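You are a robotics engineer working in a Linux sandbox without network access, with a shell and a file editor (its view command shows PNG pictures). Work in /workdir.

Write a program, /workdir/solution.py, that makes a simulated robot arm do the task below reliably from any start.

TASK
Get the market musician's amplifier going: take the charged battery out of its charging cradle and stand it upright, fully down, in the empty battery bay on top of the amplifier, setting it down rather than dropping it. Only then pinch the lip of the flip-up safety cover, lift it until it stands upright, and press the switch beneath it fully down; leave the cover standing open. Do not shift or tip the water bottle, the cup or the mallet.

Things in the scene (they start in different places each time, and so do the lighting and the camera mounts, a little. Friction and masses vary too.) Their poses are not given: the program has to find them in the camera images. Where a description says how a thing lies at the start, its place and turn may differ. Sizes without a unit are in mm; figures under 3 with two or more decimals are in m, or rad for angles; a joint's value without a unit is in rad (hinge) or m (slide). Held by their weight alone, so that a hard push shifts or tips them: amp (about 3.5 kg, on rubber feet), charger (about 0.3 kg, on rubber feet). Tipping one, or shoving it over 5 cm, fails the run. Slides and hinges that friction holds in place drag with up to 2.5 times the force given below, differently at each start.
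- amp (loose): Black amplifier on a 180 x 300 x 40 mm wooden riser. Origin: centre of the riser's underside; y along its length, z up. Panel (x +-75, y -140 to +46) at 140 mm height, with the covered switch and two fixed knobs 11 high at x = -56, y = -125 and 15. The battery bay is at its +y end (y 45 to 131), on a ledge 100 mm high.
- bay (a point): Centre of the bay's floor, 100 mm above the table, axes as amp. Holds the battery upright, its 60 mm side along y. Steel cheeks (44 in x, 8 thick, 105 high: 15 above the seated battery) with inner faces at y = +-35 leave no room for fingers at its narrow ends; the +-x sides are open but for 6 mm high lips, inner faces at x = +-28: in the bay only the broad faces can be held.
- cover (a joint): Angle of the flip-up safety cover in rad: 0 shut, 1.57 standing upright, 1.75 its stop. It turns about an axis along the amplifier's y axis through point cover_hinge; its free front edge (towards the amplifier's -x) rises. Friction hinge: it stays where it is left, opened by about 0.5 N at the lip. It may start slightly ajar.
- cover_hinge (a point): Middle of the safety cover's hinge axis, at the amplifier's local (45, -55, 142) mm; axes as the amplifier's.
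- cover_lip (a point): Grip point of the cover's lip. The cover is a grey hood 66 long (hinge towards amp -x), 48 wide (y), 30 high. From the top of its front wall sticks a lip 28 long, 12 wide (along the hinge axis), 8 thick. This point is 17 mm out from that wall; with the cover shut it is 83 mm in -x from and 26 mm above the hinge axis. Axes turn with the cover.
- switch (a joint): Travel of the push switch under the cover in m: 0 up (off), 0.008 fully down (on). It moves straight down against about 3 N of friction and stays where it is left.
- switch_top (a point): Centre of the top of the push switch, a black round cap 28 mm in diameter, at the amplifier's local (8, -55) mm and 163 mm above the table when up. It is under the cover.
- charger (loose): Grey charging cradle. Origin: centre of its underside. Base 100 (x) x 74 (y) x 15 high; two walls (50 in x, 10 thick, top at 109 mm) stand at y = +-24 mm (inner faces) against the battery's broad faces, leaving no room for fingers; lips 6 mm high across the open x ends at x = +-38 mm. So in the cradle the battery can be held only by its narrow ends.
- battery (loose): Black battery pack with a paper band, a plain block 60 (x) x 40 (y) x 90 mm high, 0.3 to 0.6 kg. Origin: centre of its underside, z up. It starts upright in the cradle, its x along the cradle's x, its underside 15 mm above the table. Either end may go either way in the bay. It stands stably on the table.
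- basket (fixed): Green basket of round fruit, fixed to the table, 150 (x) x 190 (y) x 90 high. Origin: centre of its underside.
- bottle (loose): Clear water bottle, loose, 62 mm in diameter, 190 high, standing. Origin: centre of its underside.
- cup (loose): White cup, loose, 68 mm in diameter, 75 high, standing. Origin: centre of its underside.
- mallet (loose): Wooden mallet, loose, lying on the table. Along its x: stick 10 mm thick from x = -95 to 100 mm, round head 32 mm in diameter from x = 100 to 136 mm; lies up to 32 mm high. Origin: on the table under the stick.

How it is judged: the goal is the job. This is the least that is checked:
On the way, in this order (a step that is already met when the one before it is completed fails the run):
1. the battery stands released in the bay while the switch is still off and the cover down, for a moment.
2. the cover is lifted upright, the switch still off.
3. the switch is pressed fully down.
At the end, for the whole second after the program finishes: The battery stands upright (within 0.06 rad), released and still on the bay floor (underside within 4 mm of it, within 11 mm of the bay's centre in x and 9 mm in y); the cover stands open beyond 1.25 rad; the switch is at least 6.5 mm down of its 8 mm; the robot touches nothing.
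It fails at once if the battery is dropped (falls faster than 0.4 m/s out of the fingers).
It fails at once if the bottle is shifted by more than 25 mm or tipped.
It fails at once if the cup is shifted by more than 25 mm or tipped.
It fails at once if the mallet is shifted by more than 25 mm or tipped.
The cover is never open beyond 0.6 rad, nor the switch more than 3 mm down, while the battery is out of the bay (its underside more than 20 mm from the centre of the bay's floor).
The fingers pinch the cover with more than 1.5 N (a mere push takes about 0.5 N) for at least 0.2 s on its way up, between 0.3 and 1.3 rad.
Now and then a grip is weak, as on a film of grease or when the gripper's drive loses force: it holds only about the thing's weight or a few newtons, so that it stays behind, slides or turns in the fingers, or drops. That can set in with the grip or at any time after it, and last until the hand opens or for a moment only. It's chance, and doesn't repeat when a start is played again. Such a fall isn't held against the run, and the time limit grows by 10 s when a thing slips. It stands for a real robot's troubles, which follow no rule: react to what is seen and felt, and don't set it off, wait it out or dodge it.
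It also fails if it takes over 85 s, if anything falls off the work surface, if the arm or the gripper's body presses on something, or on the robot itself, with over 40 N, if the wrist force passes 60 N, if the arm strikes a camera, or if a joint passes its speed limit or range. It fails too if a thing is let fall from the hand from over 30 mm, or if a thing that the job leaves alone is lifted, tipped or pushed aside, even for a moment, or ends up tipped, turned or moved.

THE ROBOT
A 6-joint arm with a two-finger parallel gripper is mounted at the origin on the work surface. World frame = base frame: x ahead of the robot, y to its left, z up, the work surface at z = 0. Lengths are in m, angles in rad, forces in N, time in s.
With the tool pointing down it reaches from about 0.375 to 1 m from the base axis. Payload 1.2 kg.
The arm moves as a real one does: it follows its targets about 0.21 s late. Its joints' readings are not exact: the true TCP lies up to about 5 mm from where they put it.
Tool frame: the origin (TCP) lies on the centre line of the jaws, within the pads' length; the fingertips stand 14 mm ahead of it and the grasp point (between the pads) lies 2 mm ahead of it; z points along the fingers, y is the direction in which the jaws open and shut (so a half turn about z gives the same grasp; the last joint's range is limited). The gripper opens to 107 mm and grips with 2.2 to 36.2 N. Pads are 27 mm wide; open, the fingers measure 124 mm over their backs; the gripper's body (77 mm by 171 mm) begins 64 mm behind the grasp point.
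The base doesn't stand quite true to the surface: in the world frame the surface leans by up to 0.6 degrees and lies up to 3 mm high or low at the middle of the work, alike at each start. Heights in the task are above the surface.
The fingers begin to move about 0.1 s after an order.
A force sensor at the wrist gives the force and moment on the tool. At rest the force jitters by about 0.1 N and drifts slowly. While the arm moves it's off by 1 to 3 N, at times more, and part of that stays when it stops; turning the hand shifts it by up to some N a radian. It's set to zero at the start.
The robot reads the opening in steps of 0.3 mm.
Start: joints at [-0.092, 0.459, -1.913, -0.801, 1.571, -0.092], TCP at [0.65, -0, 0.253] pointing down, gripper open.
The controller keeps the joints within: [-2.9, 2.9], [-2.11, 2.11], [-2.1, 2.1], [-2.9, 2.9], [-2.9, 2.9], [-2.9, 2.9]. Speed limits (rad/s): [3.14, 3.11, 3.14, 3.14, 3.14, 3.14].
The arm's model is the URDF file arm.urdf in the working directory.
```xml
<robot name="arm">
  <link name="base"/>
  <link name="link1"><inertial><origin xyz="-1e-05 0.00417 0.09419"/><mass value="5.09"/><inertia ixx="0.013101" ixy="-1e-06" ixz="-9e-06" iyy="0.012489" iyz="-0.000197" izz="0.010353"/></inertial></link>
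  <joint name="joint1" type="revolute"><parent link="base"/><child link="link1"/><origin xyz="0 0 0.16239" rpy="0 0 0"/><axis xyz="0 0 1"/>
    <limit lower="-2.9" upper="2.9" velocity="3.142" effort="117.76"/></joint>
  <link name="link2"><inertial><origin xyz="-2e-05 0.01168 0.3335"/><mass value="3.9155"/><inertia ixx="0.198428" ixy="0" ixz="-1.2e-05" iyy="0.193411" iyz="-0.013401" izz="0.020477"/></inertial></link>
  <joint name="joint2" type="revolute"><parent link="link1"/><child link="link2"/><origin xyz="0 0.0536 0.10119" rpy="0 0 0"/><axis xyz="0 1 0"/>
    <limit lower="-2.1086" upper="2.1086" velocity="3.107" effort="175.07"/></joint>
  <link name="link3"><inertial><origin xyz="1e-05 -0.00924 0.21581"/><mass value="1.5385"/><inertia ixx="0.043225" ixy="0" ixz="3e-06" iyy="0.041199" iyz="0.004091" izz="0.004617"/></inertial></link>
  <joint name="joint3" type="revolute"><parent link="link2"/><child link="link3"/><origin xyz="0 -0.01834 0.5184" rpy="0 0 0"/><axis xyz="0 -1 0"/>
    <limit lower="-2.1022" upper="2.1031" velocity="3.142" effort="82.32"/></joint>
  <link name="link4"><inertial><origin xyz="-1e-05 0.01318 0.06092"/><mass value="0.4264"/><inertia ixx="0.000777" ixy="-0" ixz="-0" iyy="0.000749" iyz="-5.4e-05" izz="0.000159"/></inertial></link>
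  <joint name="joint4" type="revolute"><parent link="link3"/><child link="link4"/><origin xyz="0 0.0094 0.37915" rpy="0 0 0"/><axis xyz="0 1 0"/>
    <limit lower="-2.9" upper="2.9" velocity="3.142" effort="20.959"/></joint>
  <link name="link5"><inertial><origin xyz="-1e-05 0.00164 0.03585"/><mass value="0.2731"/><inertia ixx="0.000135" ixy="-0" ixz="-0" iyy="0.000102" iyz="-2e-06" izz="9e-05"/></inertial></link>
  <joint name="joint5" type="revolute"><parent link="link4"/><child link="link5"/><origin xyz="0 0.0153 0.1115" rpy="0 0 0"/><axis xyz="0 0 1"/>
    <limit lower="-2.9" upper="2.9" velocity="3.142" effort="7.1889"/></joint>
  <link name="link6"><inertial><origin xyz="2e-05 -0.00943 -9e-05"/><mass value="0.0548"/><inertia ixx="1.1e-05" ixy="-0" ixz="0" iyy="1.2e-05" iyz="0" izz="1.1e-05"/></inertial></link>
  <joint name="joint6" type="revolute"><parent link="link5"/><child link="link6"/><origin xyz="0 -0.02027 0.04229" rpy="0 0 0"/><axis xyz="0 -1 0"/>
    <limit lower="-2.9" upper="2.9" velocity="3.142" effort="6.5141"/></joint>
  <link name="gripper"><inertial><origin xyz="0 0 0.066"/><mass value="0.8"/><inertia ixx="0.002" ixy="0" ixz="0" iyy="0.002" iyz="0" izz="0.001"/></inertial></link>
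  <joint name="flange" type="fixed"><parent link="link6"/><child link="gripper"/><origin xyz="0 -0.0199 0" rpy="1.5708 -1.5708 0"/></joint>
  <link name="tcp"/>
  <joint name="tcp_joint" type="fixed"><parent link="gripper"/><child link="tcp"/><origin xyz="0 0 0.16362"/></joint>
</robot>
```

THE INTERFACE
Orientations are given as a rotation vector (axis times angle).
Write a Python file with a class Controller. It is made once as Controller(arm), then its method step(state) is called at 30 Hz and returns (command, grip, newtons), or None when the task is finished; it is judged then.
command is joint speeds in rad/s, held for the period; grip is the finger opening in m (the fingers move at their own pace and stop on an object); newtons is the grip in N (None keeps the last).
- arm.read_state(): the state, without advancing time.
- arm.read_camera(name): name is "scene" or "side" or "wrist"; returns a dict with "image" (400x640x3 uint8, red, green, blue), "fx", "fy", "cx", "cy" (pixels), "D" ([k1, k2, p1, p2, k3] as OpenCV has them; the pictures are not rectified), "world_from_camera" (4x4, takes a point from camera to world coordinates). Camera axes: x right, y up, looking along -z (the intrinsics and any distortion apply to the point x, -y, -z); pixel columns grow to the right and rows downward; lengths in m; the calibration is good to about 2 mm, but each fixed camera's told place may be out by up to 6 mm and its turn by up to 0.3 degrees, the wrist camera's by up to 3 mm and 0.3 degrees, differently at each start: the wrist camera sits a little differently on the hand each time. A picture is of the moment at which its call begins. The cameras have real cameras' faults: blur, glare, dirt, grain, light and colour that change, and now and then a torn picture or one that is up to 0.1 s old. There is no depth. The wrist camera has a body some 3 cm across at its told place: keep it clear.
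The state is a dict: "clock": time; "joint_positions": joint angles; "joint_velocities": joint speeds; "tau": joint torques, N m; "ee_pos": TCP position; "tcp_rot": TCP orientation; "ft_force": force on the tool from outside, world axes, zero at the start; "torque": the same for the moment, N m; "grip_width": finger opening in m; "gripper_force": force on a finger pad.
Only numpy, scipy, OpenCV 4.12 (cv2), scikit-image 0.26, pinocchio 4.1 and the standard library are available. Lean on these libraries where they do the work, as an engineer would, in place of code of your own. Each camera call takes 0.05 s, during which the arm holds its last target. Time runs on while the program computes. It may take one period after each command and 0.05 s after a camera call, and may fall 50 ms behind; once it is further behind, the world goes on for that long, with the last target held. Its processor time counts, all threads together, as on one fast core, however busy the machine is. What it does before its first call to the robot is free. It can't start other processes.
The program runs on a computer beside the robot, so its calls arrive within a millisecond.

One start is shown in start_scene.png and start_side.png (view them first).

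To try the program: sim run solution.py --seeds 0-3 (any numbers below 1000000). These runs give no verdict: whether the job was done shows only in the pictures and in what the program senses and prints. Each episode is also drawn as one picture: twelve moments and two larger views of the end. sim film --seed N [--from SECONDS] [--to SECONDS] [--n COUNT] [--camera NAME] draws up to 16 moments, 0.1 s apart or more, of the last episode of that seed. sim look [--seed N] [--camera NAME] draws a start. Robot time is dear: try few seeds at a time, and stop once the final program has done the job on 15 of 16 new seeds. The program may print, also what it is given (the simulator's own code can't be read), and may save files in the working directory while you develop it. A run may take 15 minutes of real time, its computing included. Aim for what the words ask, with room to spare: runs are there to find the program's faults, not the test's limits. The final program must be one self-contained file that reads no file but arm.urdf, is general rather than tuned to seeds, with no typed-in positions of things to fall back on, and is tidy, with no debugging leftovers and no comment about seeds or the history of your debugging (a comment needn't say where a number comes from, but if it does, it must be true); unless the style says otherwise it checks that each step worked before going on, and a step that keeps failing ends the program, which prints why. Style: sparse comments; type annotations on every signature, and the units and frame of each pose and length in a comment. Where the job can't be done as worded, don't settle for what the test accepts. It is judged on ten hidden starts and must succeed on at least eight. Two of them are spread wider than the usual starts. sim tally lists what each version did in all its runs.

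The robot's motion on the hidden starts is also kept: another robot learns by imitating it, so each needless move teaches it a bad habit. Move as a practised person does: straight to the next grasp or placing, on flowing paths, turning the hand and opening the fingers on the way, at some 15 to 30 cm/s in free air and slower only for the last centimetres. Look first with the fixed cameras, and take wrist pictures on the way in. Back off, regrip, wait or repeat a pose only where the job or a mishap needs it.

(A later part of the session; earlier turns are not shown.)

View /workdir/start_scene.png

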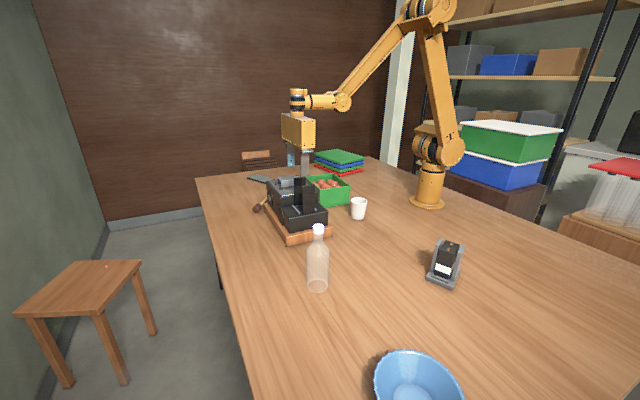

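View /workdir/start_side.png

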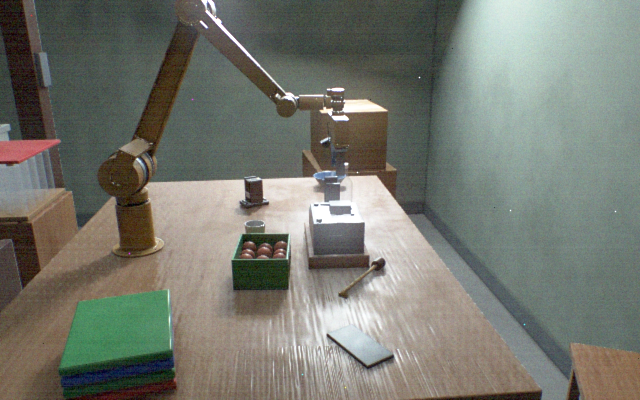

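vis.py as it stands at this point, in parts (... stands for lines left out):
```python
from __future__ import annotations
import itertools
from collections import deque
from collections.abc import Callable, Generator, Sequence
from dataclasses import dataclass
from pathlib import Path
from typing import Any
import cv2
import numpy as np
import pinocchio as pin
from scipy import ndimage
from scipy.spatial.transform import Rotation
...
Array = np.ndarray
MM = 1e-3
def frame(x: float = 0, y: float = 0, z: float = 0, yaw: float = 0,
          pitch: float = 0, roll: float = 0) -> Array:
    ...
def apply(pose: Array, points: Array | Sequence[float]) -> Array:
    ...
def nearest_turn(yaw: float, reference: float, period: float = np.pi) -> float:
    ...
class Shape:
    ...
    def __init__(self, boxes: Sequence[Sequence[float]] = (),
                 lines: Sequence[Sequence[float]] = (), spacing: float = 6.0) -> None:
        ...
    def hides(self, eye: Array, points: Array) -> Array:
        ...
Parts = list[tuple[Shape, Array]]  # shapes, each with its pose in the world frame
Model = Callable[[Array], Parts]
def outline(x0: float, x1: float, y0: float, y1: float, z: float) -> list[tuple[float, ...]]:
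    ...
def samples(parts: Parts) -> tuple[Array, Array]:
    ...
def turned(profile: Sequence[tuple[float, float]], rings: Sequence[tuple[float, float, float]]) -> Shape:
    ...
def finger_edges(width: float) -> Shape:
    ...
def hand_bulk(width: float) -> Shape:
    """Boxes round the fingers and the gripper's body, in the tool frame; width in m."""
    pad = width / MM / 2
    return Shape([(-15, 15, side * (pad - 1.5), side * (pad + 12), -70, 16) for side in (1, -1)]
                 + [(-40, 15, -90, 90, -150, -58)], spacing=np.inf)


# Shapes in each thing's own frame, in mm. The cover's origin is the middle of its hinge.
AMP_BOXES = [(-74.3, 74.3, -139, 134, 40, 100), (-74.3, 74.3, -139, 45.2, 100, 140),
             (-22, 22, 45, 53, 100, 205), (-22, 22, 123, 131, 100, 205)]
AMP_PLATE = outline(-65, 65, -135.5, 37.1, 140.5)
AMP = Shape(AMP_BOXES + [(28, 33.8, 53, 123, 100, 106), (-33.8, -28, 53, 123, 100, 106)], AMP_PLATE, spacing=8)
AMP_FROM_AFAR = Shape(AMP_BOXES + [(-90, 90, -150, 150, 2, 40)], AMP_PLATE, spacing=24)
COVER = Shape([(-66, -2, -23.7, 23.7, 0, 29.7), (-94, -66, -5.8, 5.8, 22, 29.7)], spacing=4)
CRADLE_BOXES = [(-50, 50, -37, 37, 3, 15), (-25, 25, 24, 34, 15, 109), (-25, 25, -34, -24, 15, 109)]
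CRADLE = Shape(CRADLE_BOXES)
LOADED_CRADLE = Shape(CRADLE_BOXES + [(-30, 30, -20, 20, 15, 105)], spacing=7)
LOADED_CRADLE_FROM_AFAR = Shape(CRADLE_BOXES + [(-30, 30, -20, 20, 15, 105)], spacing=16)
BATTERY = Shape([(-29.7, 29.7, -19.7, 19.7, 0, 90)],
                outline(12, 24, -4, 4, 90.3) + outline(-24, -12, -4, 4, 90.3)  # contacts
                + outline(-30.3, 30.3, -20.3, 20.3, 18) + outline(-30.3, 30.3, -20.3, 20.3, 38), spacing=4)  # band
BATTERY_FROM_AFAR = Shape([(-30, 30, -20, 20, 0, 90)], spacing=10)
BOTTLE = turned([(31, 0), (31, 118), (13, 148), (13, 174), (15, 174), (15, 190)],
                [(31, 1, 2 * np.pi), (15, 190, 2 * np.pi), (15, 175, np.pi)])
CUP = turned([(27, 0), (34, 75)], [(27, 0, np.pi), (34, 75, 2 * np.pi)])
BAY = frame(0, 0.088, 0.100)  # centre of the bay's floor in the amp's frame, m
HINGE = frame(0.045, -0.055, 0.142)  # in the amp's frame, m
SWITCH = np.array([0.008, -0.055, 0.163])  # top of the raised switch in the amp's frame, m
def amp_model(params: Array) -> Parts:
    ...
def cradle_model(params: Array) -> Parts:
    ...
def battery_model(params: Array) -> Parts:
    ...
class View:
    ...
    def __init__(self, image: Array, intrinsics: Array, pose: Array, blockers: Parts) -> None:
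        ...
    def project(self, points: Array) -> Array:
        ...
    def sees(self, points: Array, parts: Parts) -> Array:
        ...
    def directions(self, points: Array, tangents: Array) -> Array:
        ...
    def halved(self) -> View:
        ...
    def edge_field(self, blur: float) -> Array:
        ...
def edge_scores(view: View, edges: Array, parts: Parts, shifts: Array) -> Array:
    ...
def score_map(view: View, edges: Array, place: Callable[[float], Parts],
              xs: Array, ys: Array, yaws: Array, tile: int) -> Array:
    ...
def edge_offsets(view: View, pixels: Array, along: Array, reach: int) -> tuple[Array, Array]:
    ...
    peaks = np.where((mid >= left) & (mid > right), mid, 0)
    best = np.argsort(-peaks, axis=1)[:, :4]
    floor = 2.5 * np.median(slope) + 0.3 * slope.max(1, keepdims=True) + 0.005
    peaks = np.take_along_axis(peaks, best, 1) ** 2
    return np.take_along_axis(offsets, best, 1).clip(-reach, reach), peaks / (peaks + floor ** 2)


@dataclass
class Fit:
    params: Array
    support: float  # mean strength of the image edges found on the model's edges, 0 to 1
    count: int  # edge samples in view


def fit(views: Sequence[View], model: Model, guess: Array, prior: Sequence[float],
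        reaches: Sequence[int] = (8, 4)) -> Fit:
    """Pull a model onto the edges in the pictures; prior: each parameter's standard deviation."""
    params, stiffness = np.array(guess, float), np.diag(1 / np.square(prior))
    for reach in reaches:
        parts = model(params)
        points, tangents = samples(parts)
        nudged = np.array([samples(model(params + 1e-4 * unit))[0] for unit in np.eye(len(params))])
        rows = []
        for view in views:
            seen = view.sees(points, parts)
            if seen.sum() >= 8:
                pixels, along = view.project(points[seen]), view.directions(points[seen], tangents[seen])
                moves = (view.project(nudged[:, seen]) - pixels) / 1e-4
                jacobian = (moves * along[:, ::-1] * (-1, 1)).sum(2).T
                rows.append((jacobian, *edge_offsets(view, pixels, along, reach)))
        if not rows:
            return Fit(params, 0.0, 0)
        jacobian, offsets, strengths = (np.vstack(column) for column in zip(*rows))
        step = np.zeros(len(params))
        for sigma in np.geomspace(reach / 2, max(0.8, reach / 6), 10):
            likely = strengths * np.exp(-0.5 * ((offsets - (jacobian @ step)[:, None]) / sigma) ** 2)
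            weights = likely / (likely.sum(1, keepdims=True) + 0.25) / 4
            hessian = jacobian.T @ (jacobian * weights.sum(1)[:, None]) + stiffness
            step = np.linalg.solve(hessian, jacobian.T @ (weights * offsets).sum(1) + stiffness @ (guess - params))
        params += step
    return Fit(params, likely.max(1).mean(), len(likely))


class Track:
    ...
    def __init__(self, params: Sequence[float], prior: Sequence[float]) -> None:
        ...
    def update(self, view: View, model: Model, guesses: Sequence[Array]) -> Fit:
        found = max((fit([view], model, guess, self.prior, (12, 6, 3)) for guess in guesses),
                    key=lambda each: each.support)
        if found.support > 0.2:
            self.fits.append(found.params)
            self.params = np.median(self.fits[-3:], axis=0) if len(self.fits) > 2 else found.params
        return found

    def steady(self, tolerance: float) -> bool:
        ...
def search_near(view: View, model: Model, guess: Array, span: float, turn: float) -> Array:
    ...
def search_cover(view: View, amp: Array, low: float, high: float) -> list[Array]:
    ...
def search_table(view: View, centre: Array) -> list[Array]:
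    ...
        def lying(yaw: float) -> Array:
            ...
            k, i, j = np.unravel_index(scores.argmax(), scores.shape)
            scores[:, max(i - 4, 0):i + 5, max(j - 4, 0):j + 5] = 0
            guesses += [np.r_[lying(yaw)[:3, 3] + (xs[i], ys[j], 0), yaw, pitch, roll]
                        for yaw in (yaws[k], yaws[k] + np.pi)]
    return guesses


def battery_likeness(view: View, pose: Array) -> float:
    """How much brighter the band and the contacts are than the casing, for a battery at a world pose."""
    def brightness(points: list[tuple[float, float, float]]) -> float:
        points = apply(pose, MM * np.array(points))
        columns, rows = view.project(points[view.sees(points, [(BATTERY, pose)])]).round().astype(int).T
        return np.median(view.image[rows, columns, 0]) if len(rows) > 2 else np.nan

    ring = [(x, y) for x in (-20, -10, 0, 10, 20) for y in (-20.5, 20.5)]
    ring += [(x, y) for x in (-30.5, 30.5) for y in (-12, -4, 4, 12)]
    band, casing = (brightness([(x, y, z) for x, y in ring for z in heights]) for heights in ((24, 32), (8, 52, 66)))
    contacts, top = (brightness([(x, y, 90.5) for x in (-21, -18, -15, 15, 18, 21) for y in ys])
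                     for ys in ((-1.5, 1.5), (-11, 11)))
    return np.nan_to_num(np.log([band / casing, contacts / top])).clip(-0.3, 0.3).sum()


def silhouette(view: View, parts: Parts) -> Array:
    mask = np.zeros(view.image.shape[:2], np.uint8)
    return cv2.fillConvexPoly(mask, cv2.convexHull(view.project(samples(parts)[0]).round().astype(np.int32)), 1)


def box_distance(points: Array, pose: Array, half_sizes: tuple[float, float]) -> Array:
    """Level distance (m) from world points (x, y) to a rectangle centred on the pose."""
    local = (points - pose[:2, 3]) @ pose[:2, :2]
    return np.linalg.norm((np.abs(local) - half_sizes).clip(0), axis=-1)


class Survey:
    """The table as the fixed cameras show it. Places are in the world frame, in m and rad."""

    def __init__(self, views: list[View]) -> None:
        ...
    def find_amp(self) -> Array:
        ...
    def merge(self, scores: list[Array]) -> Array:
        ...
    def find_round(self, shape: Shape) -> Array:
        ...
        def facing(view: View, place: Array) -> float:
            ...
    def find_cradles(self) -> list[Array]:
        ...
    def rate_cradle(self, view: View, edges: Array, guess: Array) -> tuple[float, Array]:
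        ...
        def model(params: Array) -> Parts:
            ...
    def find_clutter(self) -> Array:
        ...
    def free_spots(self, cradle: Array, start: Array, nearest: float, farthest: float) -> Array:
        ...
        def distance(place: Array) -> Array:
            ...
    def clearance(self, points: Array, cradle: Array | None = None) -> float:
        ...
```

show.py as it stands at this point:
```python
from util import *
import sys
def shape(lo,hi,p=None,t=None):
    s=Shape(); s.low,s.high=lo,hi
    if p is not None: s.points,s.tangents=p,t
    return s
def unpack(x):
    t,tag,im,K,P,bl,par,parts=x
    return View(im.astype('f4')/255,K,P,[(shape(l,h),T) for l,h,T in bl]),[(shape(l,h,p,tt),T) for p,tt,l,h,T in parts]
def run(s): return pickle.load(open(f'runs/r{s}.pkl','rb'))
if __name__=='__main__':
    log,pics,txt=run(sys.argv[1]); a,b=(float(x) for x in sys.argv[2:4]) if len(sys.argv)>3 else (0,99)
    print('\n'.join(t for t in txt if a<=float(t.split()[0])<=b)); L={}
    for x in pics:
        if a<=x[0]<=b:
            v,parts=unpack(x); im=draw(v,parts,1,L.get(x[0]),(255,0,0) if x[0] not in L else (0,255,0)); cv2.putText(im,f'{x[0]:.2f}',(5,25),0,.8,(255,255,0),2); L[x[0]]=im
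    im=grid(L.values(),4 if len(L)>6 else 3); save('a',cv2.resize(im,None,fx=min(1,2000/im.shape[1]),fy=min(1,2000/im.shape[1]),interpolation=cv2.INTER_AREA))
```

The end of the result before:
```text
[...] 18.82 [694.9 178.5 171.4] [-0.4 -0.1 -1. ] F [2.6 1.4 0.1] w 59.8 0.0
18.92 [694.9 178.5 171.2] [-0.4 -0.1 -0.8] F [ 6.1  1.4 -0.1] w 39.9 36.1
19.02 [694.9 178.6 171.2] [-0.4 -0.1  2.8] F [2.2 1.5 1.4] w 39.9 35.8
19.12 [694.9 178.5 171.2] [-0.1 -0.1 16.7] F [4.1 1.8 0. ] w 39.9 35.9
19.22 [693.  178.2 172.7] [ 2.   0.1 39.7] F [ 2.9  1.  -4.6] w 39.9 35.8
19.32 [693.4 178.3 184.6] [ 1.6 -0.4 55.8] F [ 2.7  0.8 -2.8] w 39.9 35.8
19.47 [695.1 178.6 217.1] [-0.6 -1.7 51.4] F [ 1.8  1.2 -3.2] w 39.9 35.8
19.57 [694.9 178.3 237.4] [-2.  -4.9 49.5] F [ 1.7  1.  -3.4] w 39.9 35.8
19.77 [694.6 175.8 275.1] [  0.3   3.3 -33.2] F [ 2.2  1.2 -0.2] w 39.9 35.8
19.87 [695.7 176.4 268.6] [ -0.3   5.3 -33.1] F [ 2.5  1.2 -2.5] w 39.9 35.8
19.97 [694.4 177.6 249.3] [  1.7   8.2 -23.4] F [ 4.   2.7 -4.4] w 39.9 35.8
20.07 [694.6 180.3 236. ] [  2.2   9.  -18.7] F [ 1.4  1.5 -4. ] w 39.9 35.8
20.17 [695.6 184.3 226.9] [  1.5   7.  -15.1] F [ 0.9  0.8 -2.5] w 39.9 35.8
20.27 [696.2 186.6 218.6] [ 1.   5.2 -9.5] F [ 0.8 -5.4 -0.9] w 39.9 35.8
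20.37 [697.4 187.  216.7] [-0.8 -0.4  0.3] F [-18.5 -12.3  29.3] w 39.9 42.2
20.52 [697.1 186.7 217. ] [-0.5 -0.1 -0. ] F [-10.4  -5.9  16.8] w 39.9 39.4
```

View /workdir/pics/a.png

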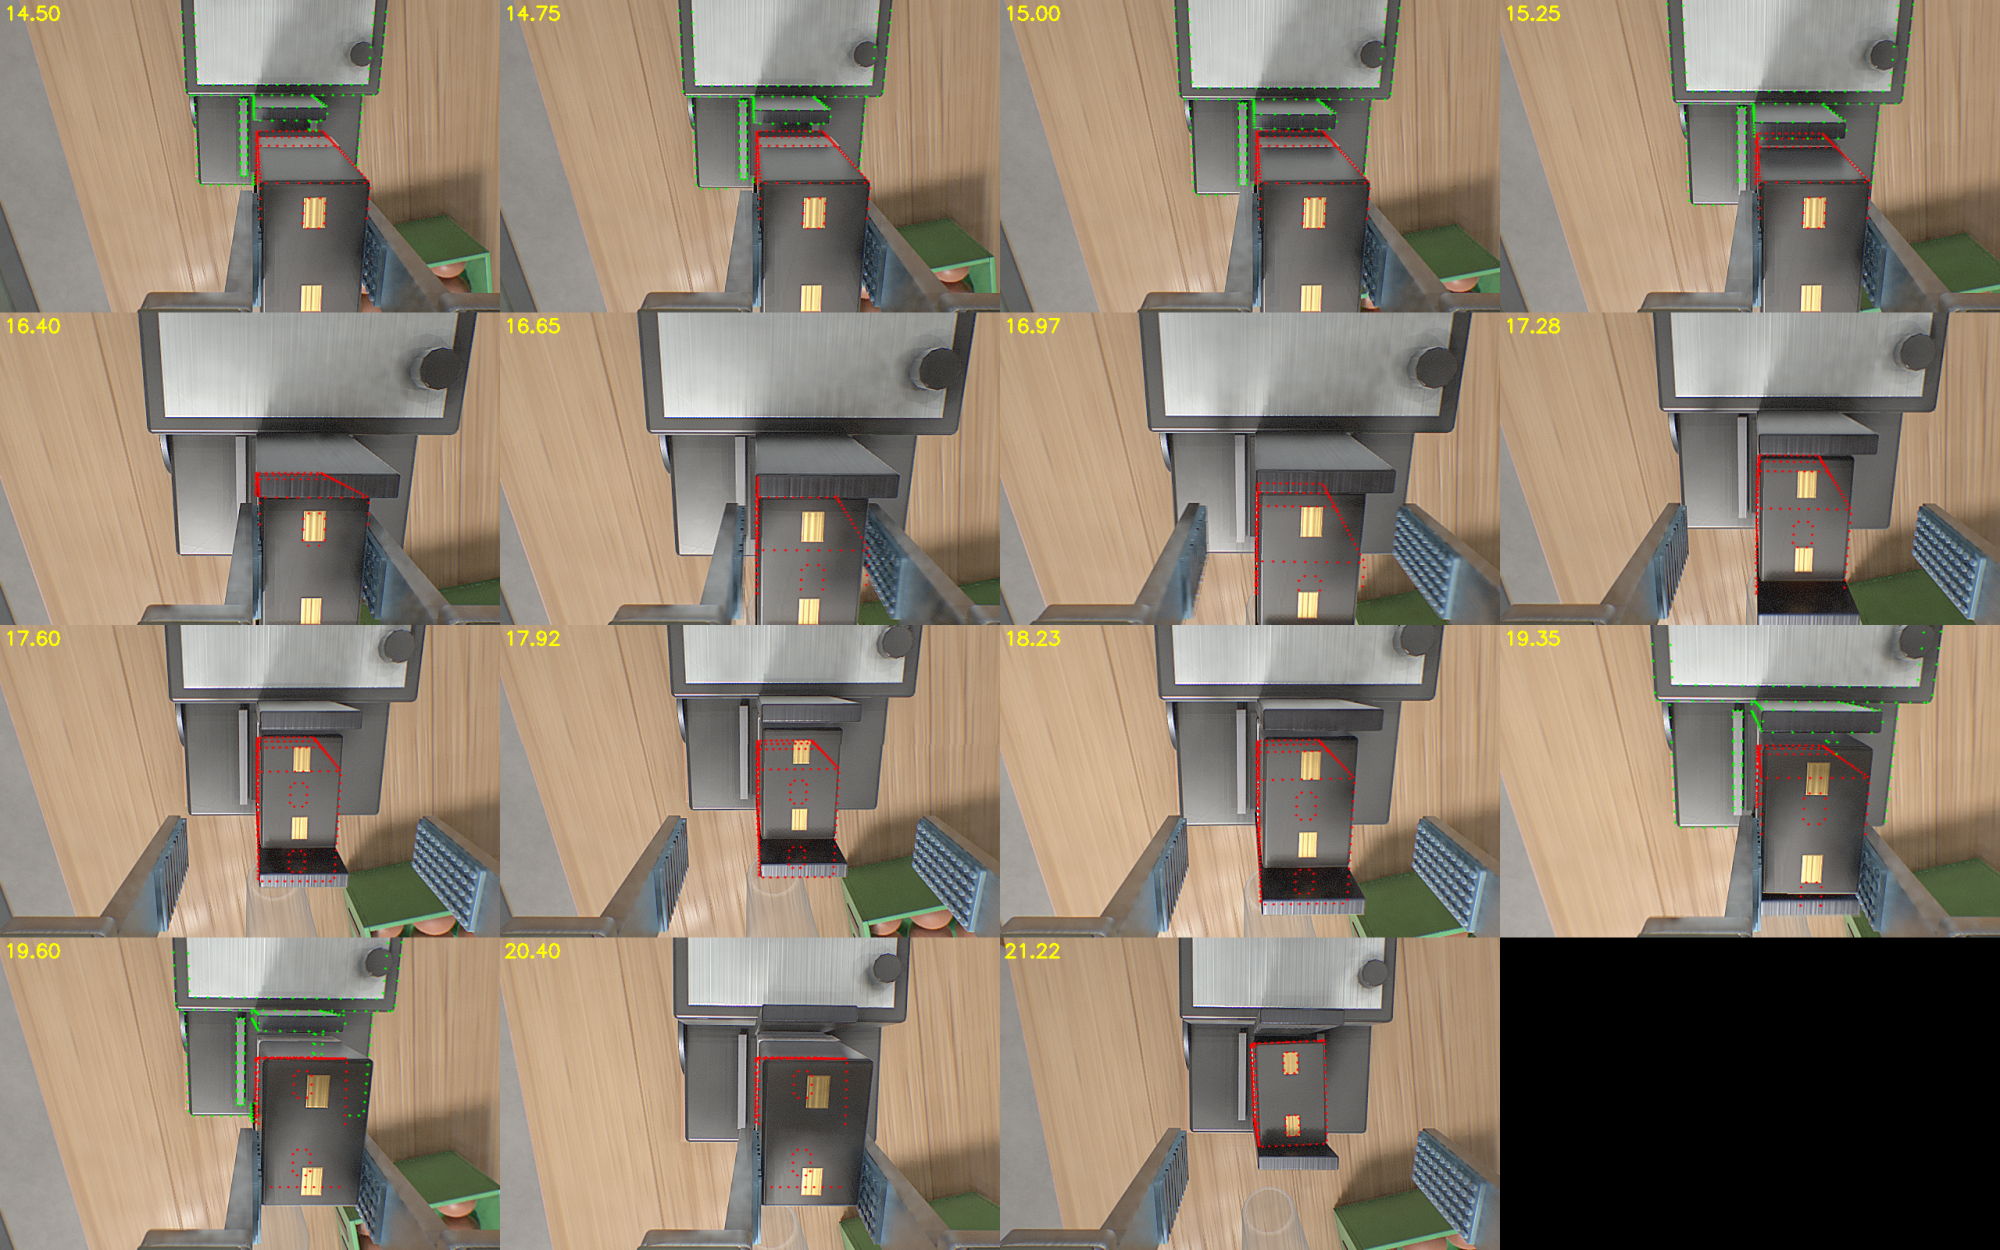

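```bash
cd /workdir; python - <<'E'
s=open('vis.py').read()
a=s.index('def battery_likeness'); b=s.index('def silhouette')
s=s[:a]+'''def battery_likeness(view: View, pose: Array) -> float:
    """From 0 to 1, how well the gold contacts and the pale band show on a battery at a world pose."""
    def colours(points: list[tuple[float, float, float]]) -> Array:
        points = apply(pose, MM * np.array(points))
        columns, rows = view.project(points[view.sees(points, [(BATTERY, pose)])]).round().astype(int).T
        return np.log(view.image[rows, columns] + 0.02)

    ring = [(x, y) for x in (-20, -10, 0, 10, 20) for y in (-20.5, 20.5)]
    ring += [(x, y) for x in (-30.5, 30.5) for y in (-12, -4, 4, 12)]
    band, casing = (colours([(x, y, z) for x, y in ring for z in heights]) @ (0, 0.5, 0.5)
                    for heights in ((23, 33), (10, 47, 60)))
    contacts, top = (colours([(x, y, 90.5) for x in (-22, -18, -14, 14, 18, 22) for y in ys]) @ (1, 0, -1)
                     for ys in ((-2, 2), (-10, 10)))
    cues = [((mark - np.percentile(ground, 70)) / 0.1).clip(0, 1)
            for mark, ground in ((band, casing), (contacts, top)) if min(len(mark), len(ground)) > 2]
    return np.concatenate(cues).mean() if cues else 0.0


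def rating(view: View, model: Model, found: Fit) -> float:
    """A fit's support, with a bonus if a battery in it looks like one."""
    return found.support + sum(0.2 * battery_likeness(view, pose) for shape, pose in model(found.params) if shape is BATTERY)


'''+s[b:]
s=s.replace('''                rows.append((jacobian, *edge_offsets(view, pixels, along, reach)))''','''                rays = points[seen] - view.eye
                extent = np.linalg.norm(np.cross(rays, tangents[seen]), axis=1) / np.linalg.norm(rays, axis=1)
                rows.append((jacobian, extent[:, None], *edge_offsets(view, pixels, along, reach)))''')
s=s.replace("jacobian, offsets, strengths = (np","jacobian, extent, offsets, strengths = (np")
s=s.replace("weights = likely / (likely.sum(1, keepdims=True) + 0.25) / 4","weights = extent * likely / (likely.sum(1, keepdims=True) + 0.25) / 4")
s=s.replace("likely.max(1).mean(), len(likely))","np.average(likely.max(1), weights=extent[:, 0]), len(likely))")
s=s.replace("key=lambda each: each.support)","key=lambda each: rating(view, model, each))")
open('vis.py','w').write(s)
E
cat > t10.py <<'E'
from show import *
from multiprocessing import Pool
def go(s):
    rng=np.random.default_rng(0)
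    log,pics,txt=run(s); A=[x for x in pics if x[1]=='amp'][2][6]; C=[x for x in pics if x[1]=='cradle'][-1][6]; out=[]
    tb=[x[0] for x in pics if x[1]=='battery'][0]; t_end=[float(t.split()[0]) for t in txt if 'lower' in t][1]
    for x in [x for x in pics if x[1]=='held' and x[0]<=t_end]:
        v,parts=unpack(x); v.blockers+=amp_model(A)+cradle_model(C)[:1]
        hold=frame(z=.068,yaw=np.pi/2 if x[0]<tb else 0); ih=lambda p: frame(*p[:3],0,p[3])@np.linalg.inv(hold)
        G=parts[0][1]@np.linalg.inv(ih(x[6])); md=lambda p:[(BATTERY,G@ih(p))]; pr=(0.004, 0.001, 0.004, 0.05)
        t=fit([v],md,np.zeros(4),pr,(12,6,3)); w=[0]
        for k in range(25):
            f=fit([v],md,rng.uniform([-.012,0,-.034,-.25],[.012,0,.014,.25]),pr,(12,6,3))
            if (abs(f.params-t.params)>(.004,1,.006,.08)).any(): w.append(rating(v,md,f))
        out.append(f'{rating(v,md,t):.2f}/{max(w):.2f}'+('' if abs(t.params[3])<.03 and abs(t.params[0])<.003 else f'!{t.params.round(3)}'))
    return f'{s} '+' '.join(out)
print('\n'.join(Pool(4).map(go,range(2,14))))
E
OMP_NUM_THREADS=1 python t10.py
```

```text
2 0.36/0.39 0.35/0.37 0.54/0.50 0.55/0.46 0.56/0.45 0.54/0.50 0.60/0.55 0.56/0.45 0.45/0.42 0.32/0.39![-0.     0.    -0.004 -0.047] 0.46/0.44
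3 0.53/0.46 0.57/0.52 0.50/0.48 0.51/0.53 0.55/0.54 0.53/0.57 0.53/0.49 0.48/0.45 0.47/0.47
4 0.59/0.57 0.58/0.56 0.45/0.49 0.46/0.49 0.51/0.55 0.57/0.50 0.54/0.50 0.54/0.49 0.50/0.50 0.52/0.44
5 0.60/0.57 0.59/0.61 0.59/0.58 0.56/0.45 0.58/0.41 0.52/0.52 0.56/0.54 0.52/0.48 0.50/0.42
6 0.57/0.53 0.55/0.54 0.54/0.63 0.48/0.39 0.55/0.37 0.52/0.47 0.57/0.55 0.54/0.51 0.45/0.43
7 0.55/0.50 0.57/0.57 0.50/0.40 0.57/0.53 0.55/0.55 0.55/0.46 0.51/0.49 0.50/0.48 0.49/0.52 0.55/0.50 0.53/0.54
8 0.56/0.48 0.58/0.51 0.47/0.41 0.51/0.44 0.51/0.45 0.49/0.46 0.51/0.46 0.50/0.45
9 0.53/0.54 0.55/0.48 0.53/0.52 0.60/0.41 0.60/0.48 0.56/0.48 0.52/0.49 0.49/0.48![-0.001  0.     0.001  0.047]
10 0.54/0.55 0.53/0.55![ 0.    -0.    -0.001  0.072] 0.51/0.59![-0.    -0.    -0.002  0.056] 0.46/0.45 0.45/0.58![-0.001 -0.    -0.001  0.032] 0.47/0.47 0.58/0.57 0.58/0.57 0.60/0.49 0.56/0.43 0.54/0.44 0.48/0.43 0.54/0.43 0.38/0.36 0.52/0.39 0.50/0.42 0.50/0.47 0.53/0.47 0.47/0.59 0.53/0.42
11 0.57/0.40 0.56/0.53 0.59/0.61 0.59/0.50 0.60/0.56 0.52/0.56 0.50/0.48 0.55/0.50 0.54/0.49 0.58/0.56 0.58/0.51 0.56/0.51 0.56/0.42 0.53/0.49 0.56/0.46 0.53/0.47 0.49/0.46 0.55/0.50 0.44/0.56
12 0.55/0.52 0.58/0.54 0.55/0.54 0.55/0.55 0.58/0.55 0.56/0.59 0.57/0.44 0.54/0.52 0.54/0.50 0.42/0.40 0.48/0.49 0.53/0.50 0.51/0.47 0.49/0.44 0.50/0.45 0.46/0.46 0.45/0.48 0.47/0.48 0.47/0.51 0.43/0.44 0.58/0.60
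13 0.54/0.42 0.58/0.52 0.54/0.50 0.61/0.46 0.64/0.50 0.54/0.47 0.57/0.55 0.54/0.51 0.55/0.47 0.58/0.57 0.55/0.55 0.55/0.52 0.50/0.45 0.49/0.44 0.53/0.46 0.54/0.45 0.53/0.52 0.52/0.45 0.55/0.49 0.47/0.45 0.46/0.41 0.55/0.59
```

```bash
cd /workdir; cat > t11.py <<'E'
from show import *
L=[]
for s,ks in ((2,(0,9)),(3,(3,5)),(4,(2,4)),(6,(2,)),(10,(2,4,18)),(11,(5,18))):
    rng=np.random.default_rng(0)
    log,pics,txt=run(s); A=[x for x in pics if x[1]=='amp'][2][6]; C=[x for x in pics if x[1]=='cradle'][-1][6]
    tb=[x[0] for x in pics if x[1]=='battery'][0]; H=[x for x in pics if x[1]=='held']
    for x in [H[k] for k in ks]:
        v,parts=unpack(x); v.blockers+=amp_model(A)+cradle_model(C)[:1]
        hold=frame(z=.068,yaw=np.pi/2 if x[0]<tb else 0); ih=lambda p: frame(*p[:3],0,p[3])@np.linalg.inv(hold)
        G=parts[0][1]@np.linalg.inv(ih(x[6])); md=lambda p:[(BATTERY,G@ih(p))]; pr=(0.004, 0.001, 0.004, 0.05)
        t=fit([v],md,np.zeros(4),pr,(12,6,3)); w=[]
        for k in range(40):
            f=fit([v],md,rng.uniform([-.012,0,-.034,-.25],[.012,0,.014,.25]),pr,(12,6,3))
            if (abs(f.params-t.params)>(.004,1,.006,.08)).any(): w.append((rating(v,md,f),f))
        r,f=max(w,key=lambda a:a[0]); print(s,t,round(rating(v,md,t),2),f,round(r,2))
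        L.append(draw(v,md(f.params),2,draw(v,md(t.params),2,None,(0,255,0)))[140:,480:1060])
save('a',grid(L,4))
E
python t11.py
```

View /workdir/pics/a.png

```text
2 Fit(params=array([ 0.0004,  0.0001,  0.0003, -0.0186]), support=np.float64(0.35919950003788054), count=92) 0.36 Fit(params=array([ 0.0029,  0.    , -0.    ,  0.1626]), support=np.float64(0.41444379002400866), count=76) 0.42
2 Fit(params=array([-0.0002,  0.0001, -0.0036, -0.047 ]), support=np.float64(0.23848747648910165), count=130) 0.32 Fit(params=array([-0.0032, -0.0002, -0.0008,  0.1288]), support=np.float64(0.26861529033863485), count=117) 0.36
3 Fit(params=array([ 0.0003,  0.0001, -0.0012,  0.0113]), support=np.float64(0.3135668451573743), count=123) 0.51 Fit(params=array([-0.0114,  0.0002,  0.0004, -0.229 ]), support=np.float64(0.4008903256901715), count=114) 0.47
3 Fit(params=array([-0.    , -0.0003, -0.0003,  0.0096]), support=np.float64(0.34319346498811176), count=123) 0.53 Fit(params=array([ 0.0033,  0.0009, -0.0087,  0.0416]), support=np.float64(0.35882659528147937), count=123) 0.52
4 Fit(params=array([-0.0001, -0.0003,  0.0018, -0.0003]), support=np.float64(0.2853565855118022), count=122) 0.45 Fit(params=array([ 0.0014, -0.0004, -0.0079, -0.0628]), support=np.float64(0.35502924917122336), count=126) 0.49
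4 Fit(params=array([ 0.0008, -0.0001,  0.0002,  0.0127]), support=np.float64(0.31369149201155316), count=123) 0.51 Fit(params=array([ 0.008 , -0.    , -0.0221,  0.0629]), support=np.float64(0.381336840561415), count=124) 0.54
6 Fit(params=array([-0.0003,  0.0001,  0.0014,  0.0263]), support=np.float64(0.3434792647275282), count=130) 0.54 Fit(params=array([-0.0043,  0.    ,  0.0011,  0.19  ]), support=np.float64(0.4160413233612452), count=114) 0.54
10 Fit(params=array([-0.0001, -0.0004, -0.0016,  0.0559]), support=np.float64(0.412989000171476), count=117) 0.51 Fit(params=array([-0.0086,  0.0006,  0.0071,  0.173 ]), support=np.float64(0.3594363816742447), count=105) 0.55
10 Fit(params=array([-0.0007, -0.0005, -0.0012,  0.0324]), support=np.float64(0.3475709851866477), count=125) 0.45 Fit(params=array([-0.0141,  0.0006,  0.0115, -0.0361]), support=np.float64(0.31967153779102514), count=113) 0.52
10 Fit(params=array([-0.0002, -0.0009, -0.0006,  0.003 ]), support=np.float64(0.3428788614217639), count=123) 0.47 Fit(params=array([ 0.0076, -0.0011, -0.0244,  0.0594]), support=np.float64(0.37080329567544607), count=140) 0.45
11 Fit(params=array([-0.0003, -0.0003, -0.0001,  0.0085]), support=np.float64(0.334383622822743), count=131) 0.52 Fit(params=array([ 0.0066, -0.0001, -0.0161,  0.0594]), support=np.float64(0.34523343783729893), count=121) 0.52
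11 Fit(params=array([0.001 , 0.0012, 0.0029, 0.0043]), support=np.float64(0.30357542055861336), count=67) 0.44 Fit(params=array([-0.0045,  0.0008,  0.0073,  0.2436]), support=np.float64(0.3433434901468699), count=38) 0.54
```

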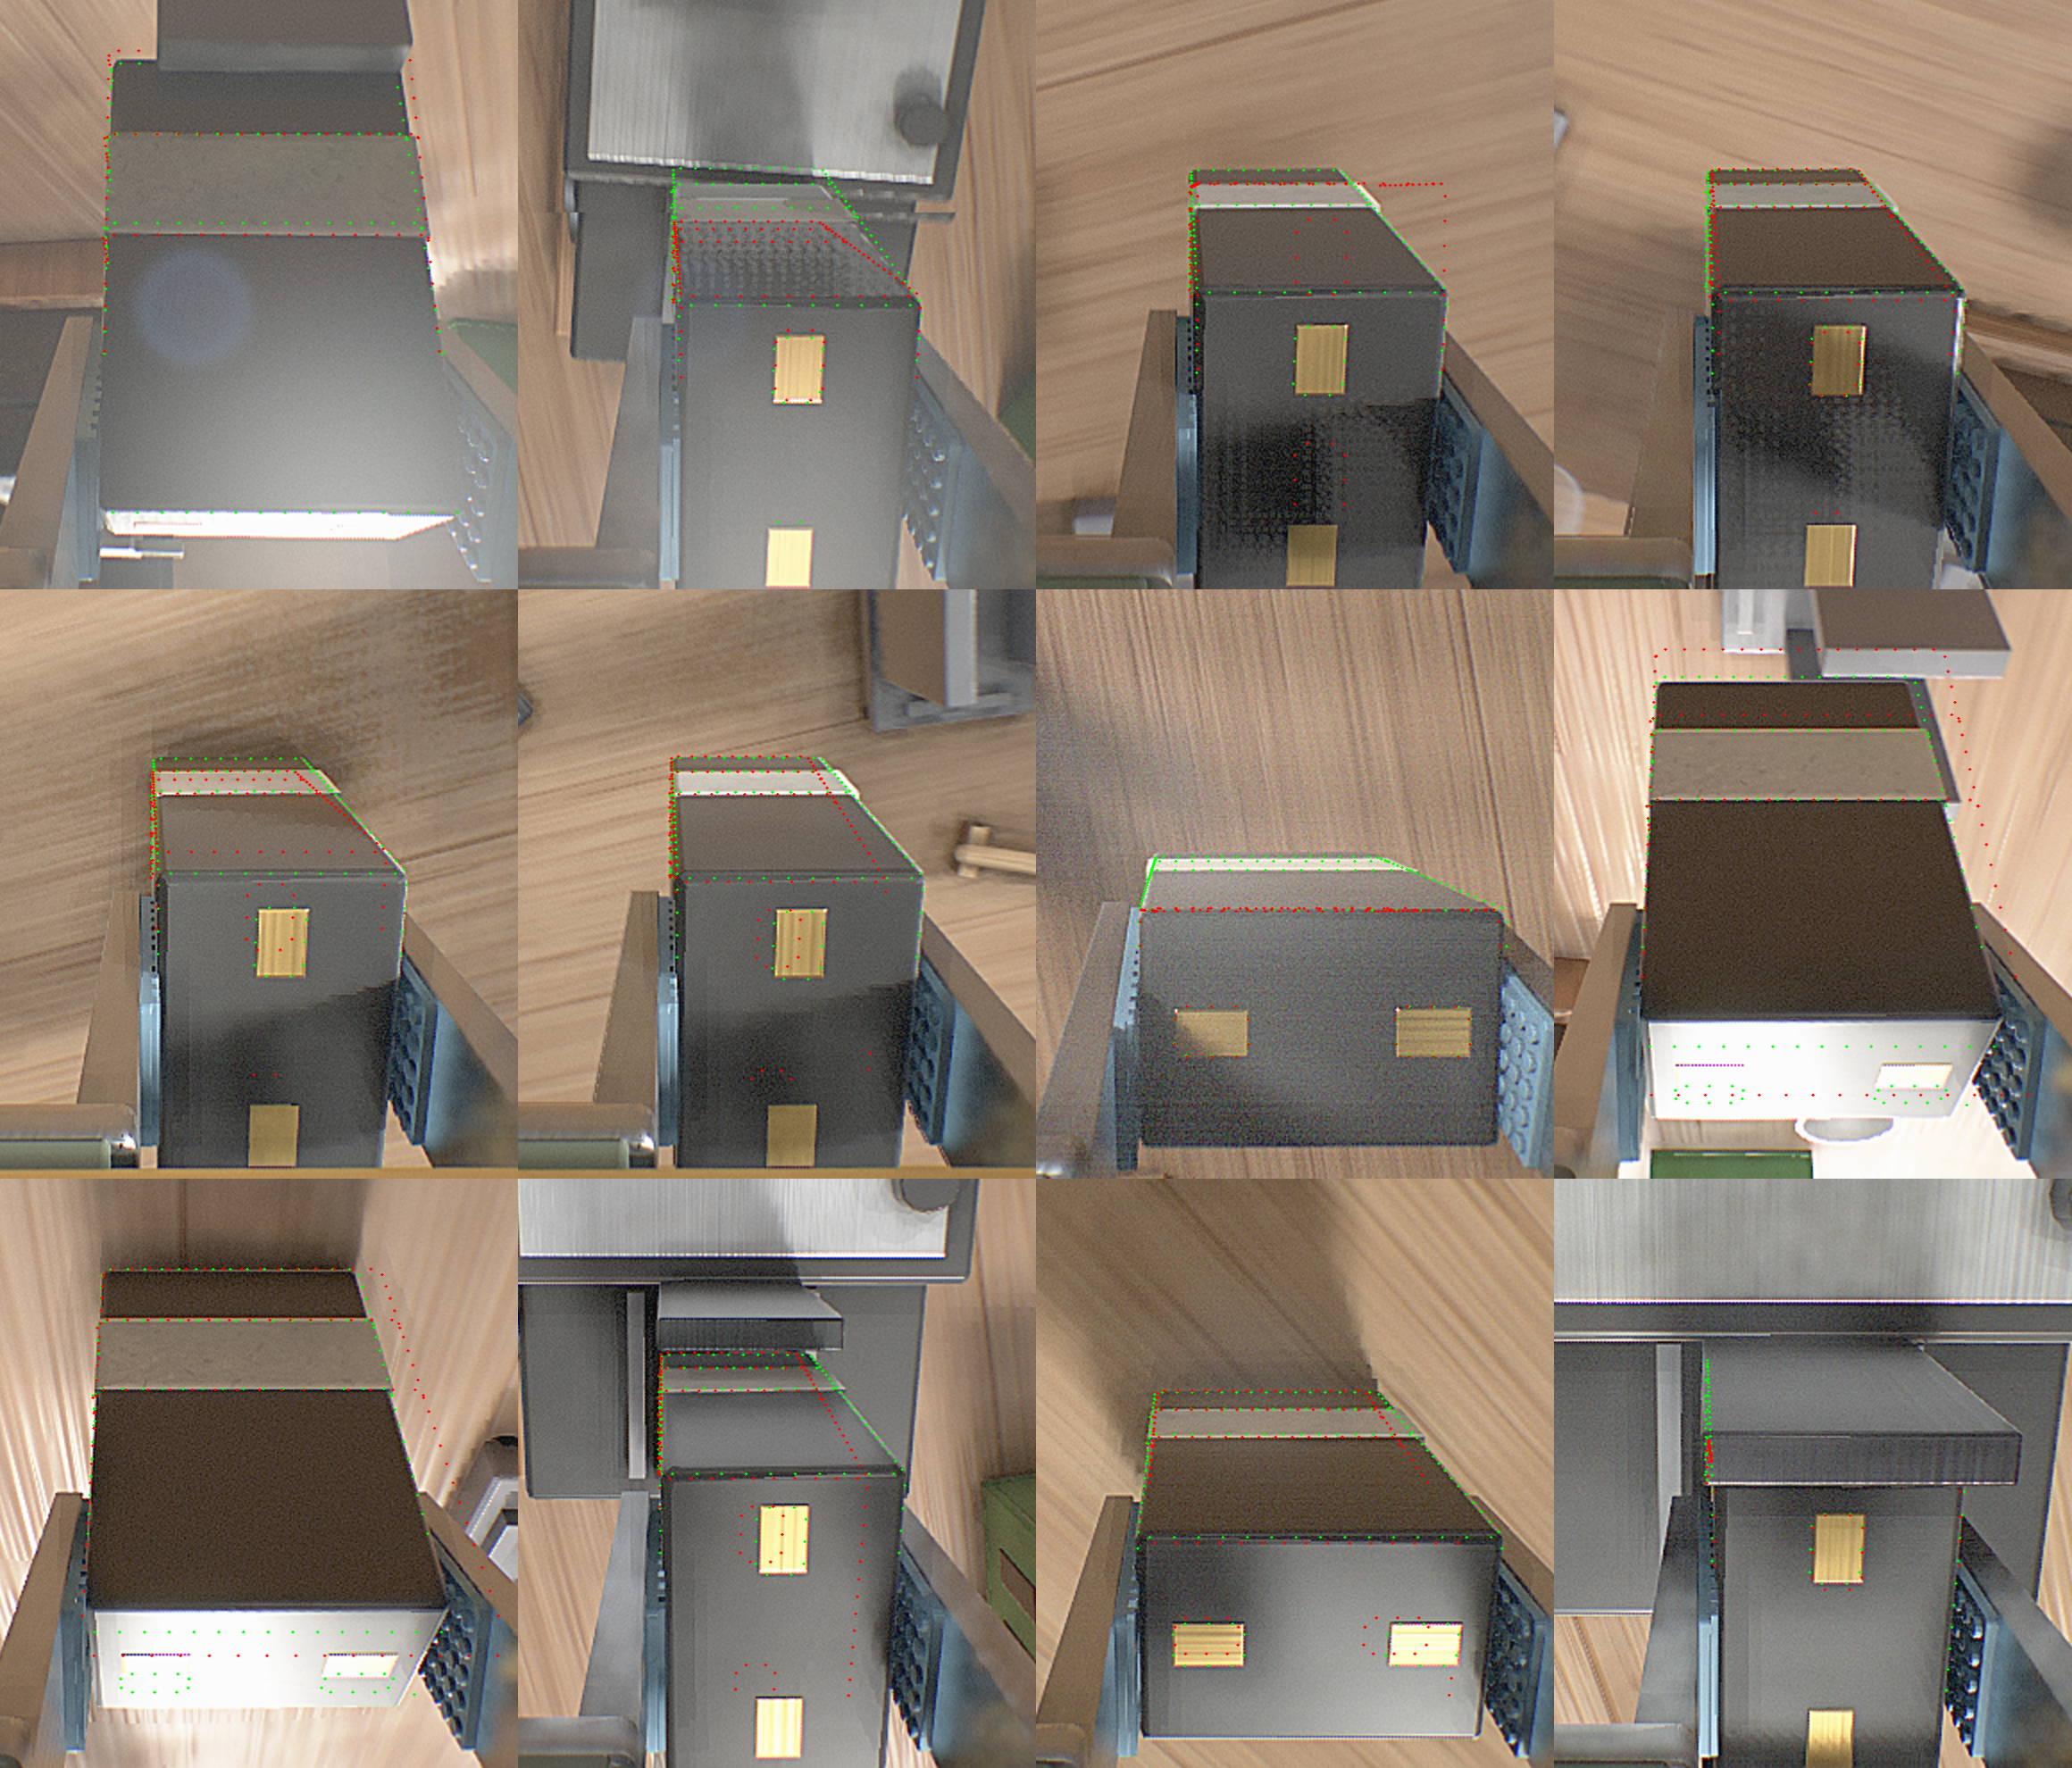

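```bash
cd /workdir; python - <<'E'
s=open('vis.py').read()
s=s.replace('''                rays = points[seen] - view.eye
                extent = np.linalg.norm(np.cross(rays, tangents[seen]), axis=1) / np.linalg.norm(rays, axis=1)
                rows.append((jacobian, extent[:, None], *edge_offsets(view, pixels, along, reach)))''','''                rows.append((jacobian, 1 / crowding(pixels, along), *edge_offsets(view, pixels, along, reach)))''')
s=s.replace("jacobian, extent, offsets, strengths = (np","jacobian, shares, offsets, strengths = (np").replace("weights = extent * likely / (likely.sum(1, keepdims=True) + 0.25) / 4","weights = shares * likely / (likely.sum(1, keepdims=True) + 0.25) / 3").replace("weights=extent[:, 0]","weights=shares[:, 0]")
s=s.replace('''@dataclass
class Fit:''','''def crowding(pixels: Array, along: Array) -> Array:
    """For each edge sample, how many samples lie on the same short stretch of the picture."""
    pixels, along = pixels.astype(np.float32), along.astype(np.float32)
    lengthwise, across = (np.abs(axis @ pixels.T - (axis * pixels).sum(1, keepdims=True))
                          for axis in (along, along[:, ::-1] * np.float32([-1, 1])))
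    return ((1 - lengthwise / 12).clip(0) * (across < 2.5)).sum(1, keepdims=True)


@dataclass
class Fit:''')
s=s.replace('''    return Shape([(-15, 15, side * (pad - 1.5), side * (pad + 12), -70, 16) for side in (1, -1)]
                 + [(-40, 15, -90, 90, -150, -58)], spacing=np.inf)''','''    fingers = [(-15, 15, side * (pad - 1), side * (pad + 12), -70, 16) for side in (1, -1)]
    slides = [(-15, 15, side * (pad + 2), side * (pad + 38), -80, -57) for side in (1, -1)]
    return Shape(fingers + slides + [(-40, 24, -90, 90, -150, -80)], spacing=np.inf)''')
s=s.replace("outline(12, 24, -4, 4, 90.3) + outline(-24, -12, -4, 4, 90.3)","outline(12, 24, -4, 4, 90.6) + outline(-24, -12, -4, 4, 90.6)").replace("outline(-30.3, 30.3, -20.3, 20.3, 18) + outline(-30.3, 30.3, -20.3, 20.3, 38), spacing=4)","outline(-30.5, 30.5, -20.5, 20.5, 18) + outline(-30.5, 30.5, -20.5, 20.5, 38), spacing=3)")
open('vis.py','w').write(s)
s=open('show.py').read()
s=s.replace("def run(s)","def rehand(v,log,t):\n    w=log[np.argmin(abs(log[:,0]-t)),13]; v.blockers[0]=(hand_bulk(w),v.blockers[0][1])\ndef run(s)")
open('show.py','w').write(s)
for f in('t10.py','t11.py'):
    s=open(f).read().replace("v.blockers+=amp_model(A)+cradle_model(C)[:1]","rehand(v,log,x[0]); v.blockers+=amp_model(A)+cradle_model(C)[:1]; v=v.halved()").replace("(12,6,3)","(10,5,3)").replace("[140:,480:1060]","[140:,480:1060]").replace(",2,draw(v,md(t.params),2,",",4,draw(v,md(t.params),4,")
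    open(f,'w').write(s)
E
OMP_NUM_THREADS=1 python t10.py
```

```text
2 0.46/0.48![0.001 0.    0.001 0.069] 0.47/0.41![0.001 0.    0.001 0.068] 0.61/0.50 0.64/0.46 0.65/0.54 0.57/0.46 0.64/0.55 0.65/0.49 0.52/0.37 0.47/0.39![ 0.     0.    -0.002 -0.035] 0.46/0.45
3 0.67/0.54 0.70/0.52 0.57/0.53 0.59/0.51 0.64/0.54 0.68/0.58 0.64/0.45 0.55/0.45 0.57/0.50
4 0.66/0.54 0.69/0.62 0.54/0.51 0.53/0.49 0.57/0.46 0.61/0.52 0.61/0.45 0.54/0.48 0.57/0.53 0.54/0.57
5 0.59/0.57 0.64/0.64 0.65/0.62 0.58/0.50 0.58/0.51 0.57/0.40 0.57/0.52 0.59/0.43![-0.     0.001 -0.001  0.035] 0.55/0.39
6 0.62/0.59 0.64/0.62 0.66/0.61 0.58/0.52![-0.001  0.     0.001  0.036] 0.66/0.53 0.65/0.57 0.62/0.52 0.60/0.44 0.49/0.43
7 0.58/0.52 0.63/0.57 0.61/0.58 0.63/0.54 0.63/0.54 0.62/0.52 0.60/0.50 0.55/0.43 0.53/0.51 0.54/0.56 0.51/0.48
8 0.62/0.49 0.66/0.49 0.52/0.47 0.57/0.47 0.56/0.46 0.55/0.50 0.58/0.48 0.49/0.41
9 0.61/0.58 0.62/0.58 0.49/0.45![-0.001  0.    -0.     0.038] 0.54/0.47 0.58/0.47 0.57/0.51 0.61/0.52 0.56/0.41
10 0.53/0.58 0.58/0.50 0.61/0.54 0.64/0.48 0.54/0.53 0.62/0.56 0.64/0.53 0.64/0.53 0.64/0.52 0.62/0.55 0.62/0.51 0.57/0.51 0.60/0.52 0.50/0.53 0.52/0.51 0.52/0.39 0.51/0.41 0.52/0.51 0.47/0.47![ 0.    -0.    -0.    -0.042] 0.56/0.52
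11 0.65/0.58![-0.     0.    -0.002  0.046] 0.62/0.54 0.64/0.53 0.65/0.56 0.67/0.47 0.60/0.50 0.59/0.51 0.61/0.51 0.63/0.49 0.63/0.49 0.64/0.52 0.61/0.45 0.54/0.44 0.53/0.54 0.53/0.47 0.54/0.51 0.48/0.46 0.55/0.46![-0.     0.     0.     0.031] 0.62/0.75
12 0.63/0.53![-0.     0.    -0.001  0.038] 0.60/0.50 0.63/0.55 0.64/0.53 0.65/0.57 0.61/0.51 0.64/0.45 0.65/0.46 0.64/0.57 0.55/0.52 0.58/0.42 0.61/0.54 0.57/0.50 0.53/0.38 0.58/0.38 0.54/0.49 0.55/0.47 0.53/0.42 0.52/0.41 0.61/0.50 0.73/0.61
13 0.63/0.57![ 0.     0.    -0.002  0.04 ] 0.59/0.54 0.58/0.51 0.66/0.59 0.65/0.50 0.56/0.53![-0.     0.     0.     0.041] 0.64/0.49 0.63/0.46 0.62/0.55 0.65/0.46 0.65/0.57 0.60/0.45 0.54/0.43 0.47/0.46 0.54/0.42 0.54/0.51 0.57/0.50 0.56/0.52 0.57/0.51 0.55/0.43![-0.    0.    0.    0.03] 0.57/0.43![-0.     0.     0.001  0.033] 0.61/0.62
```

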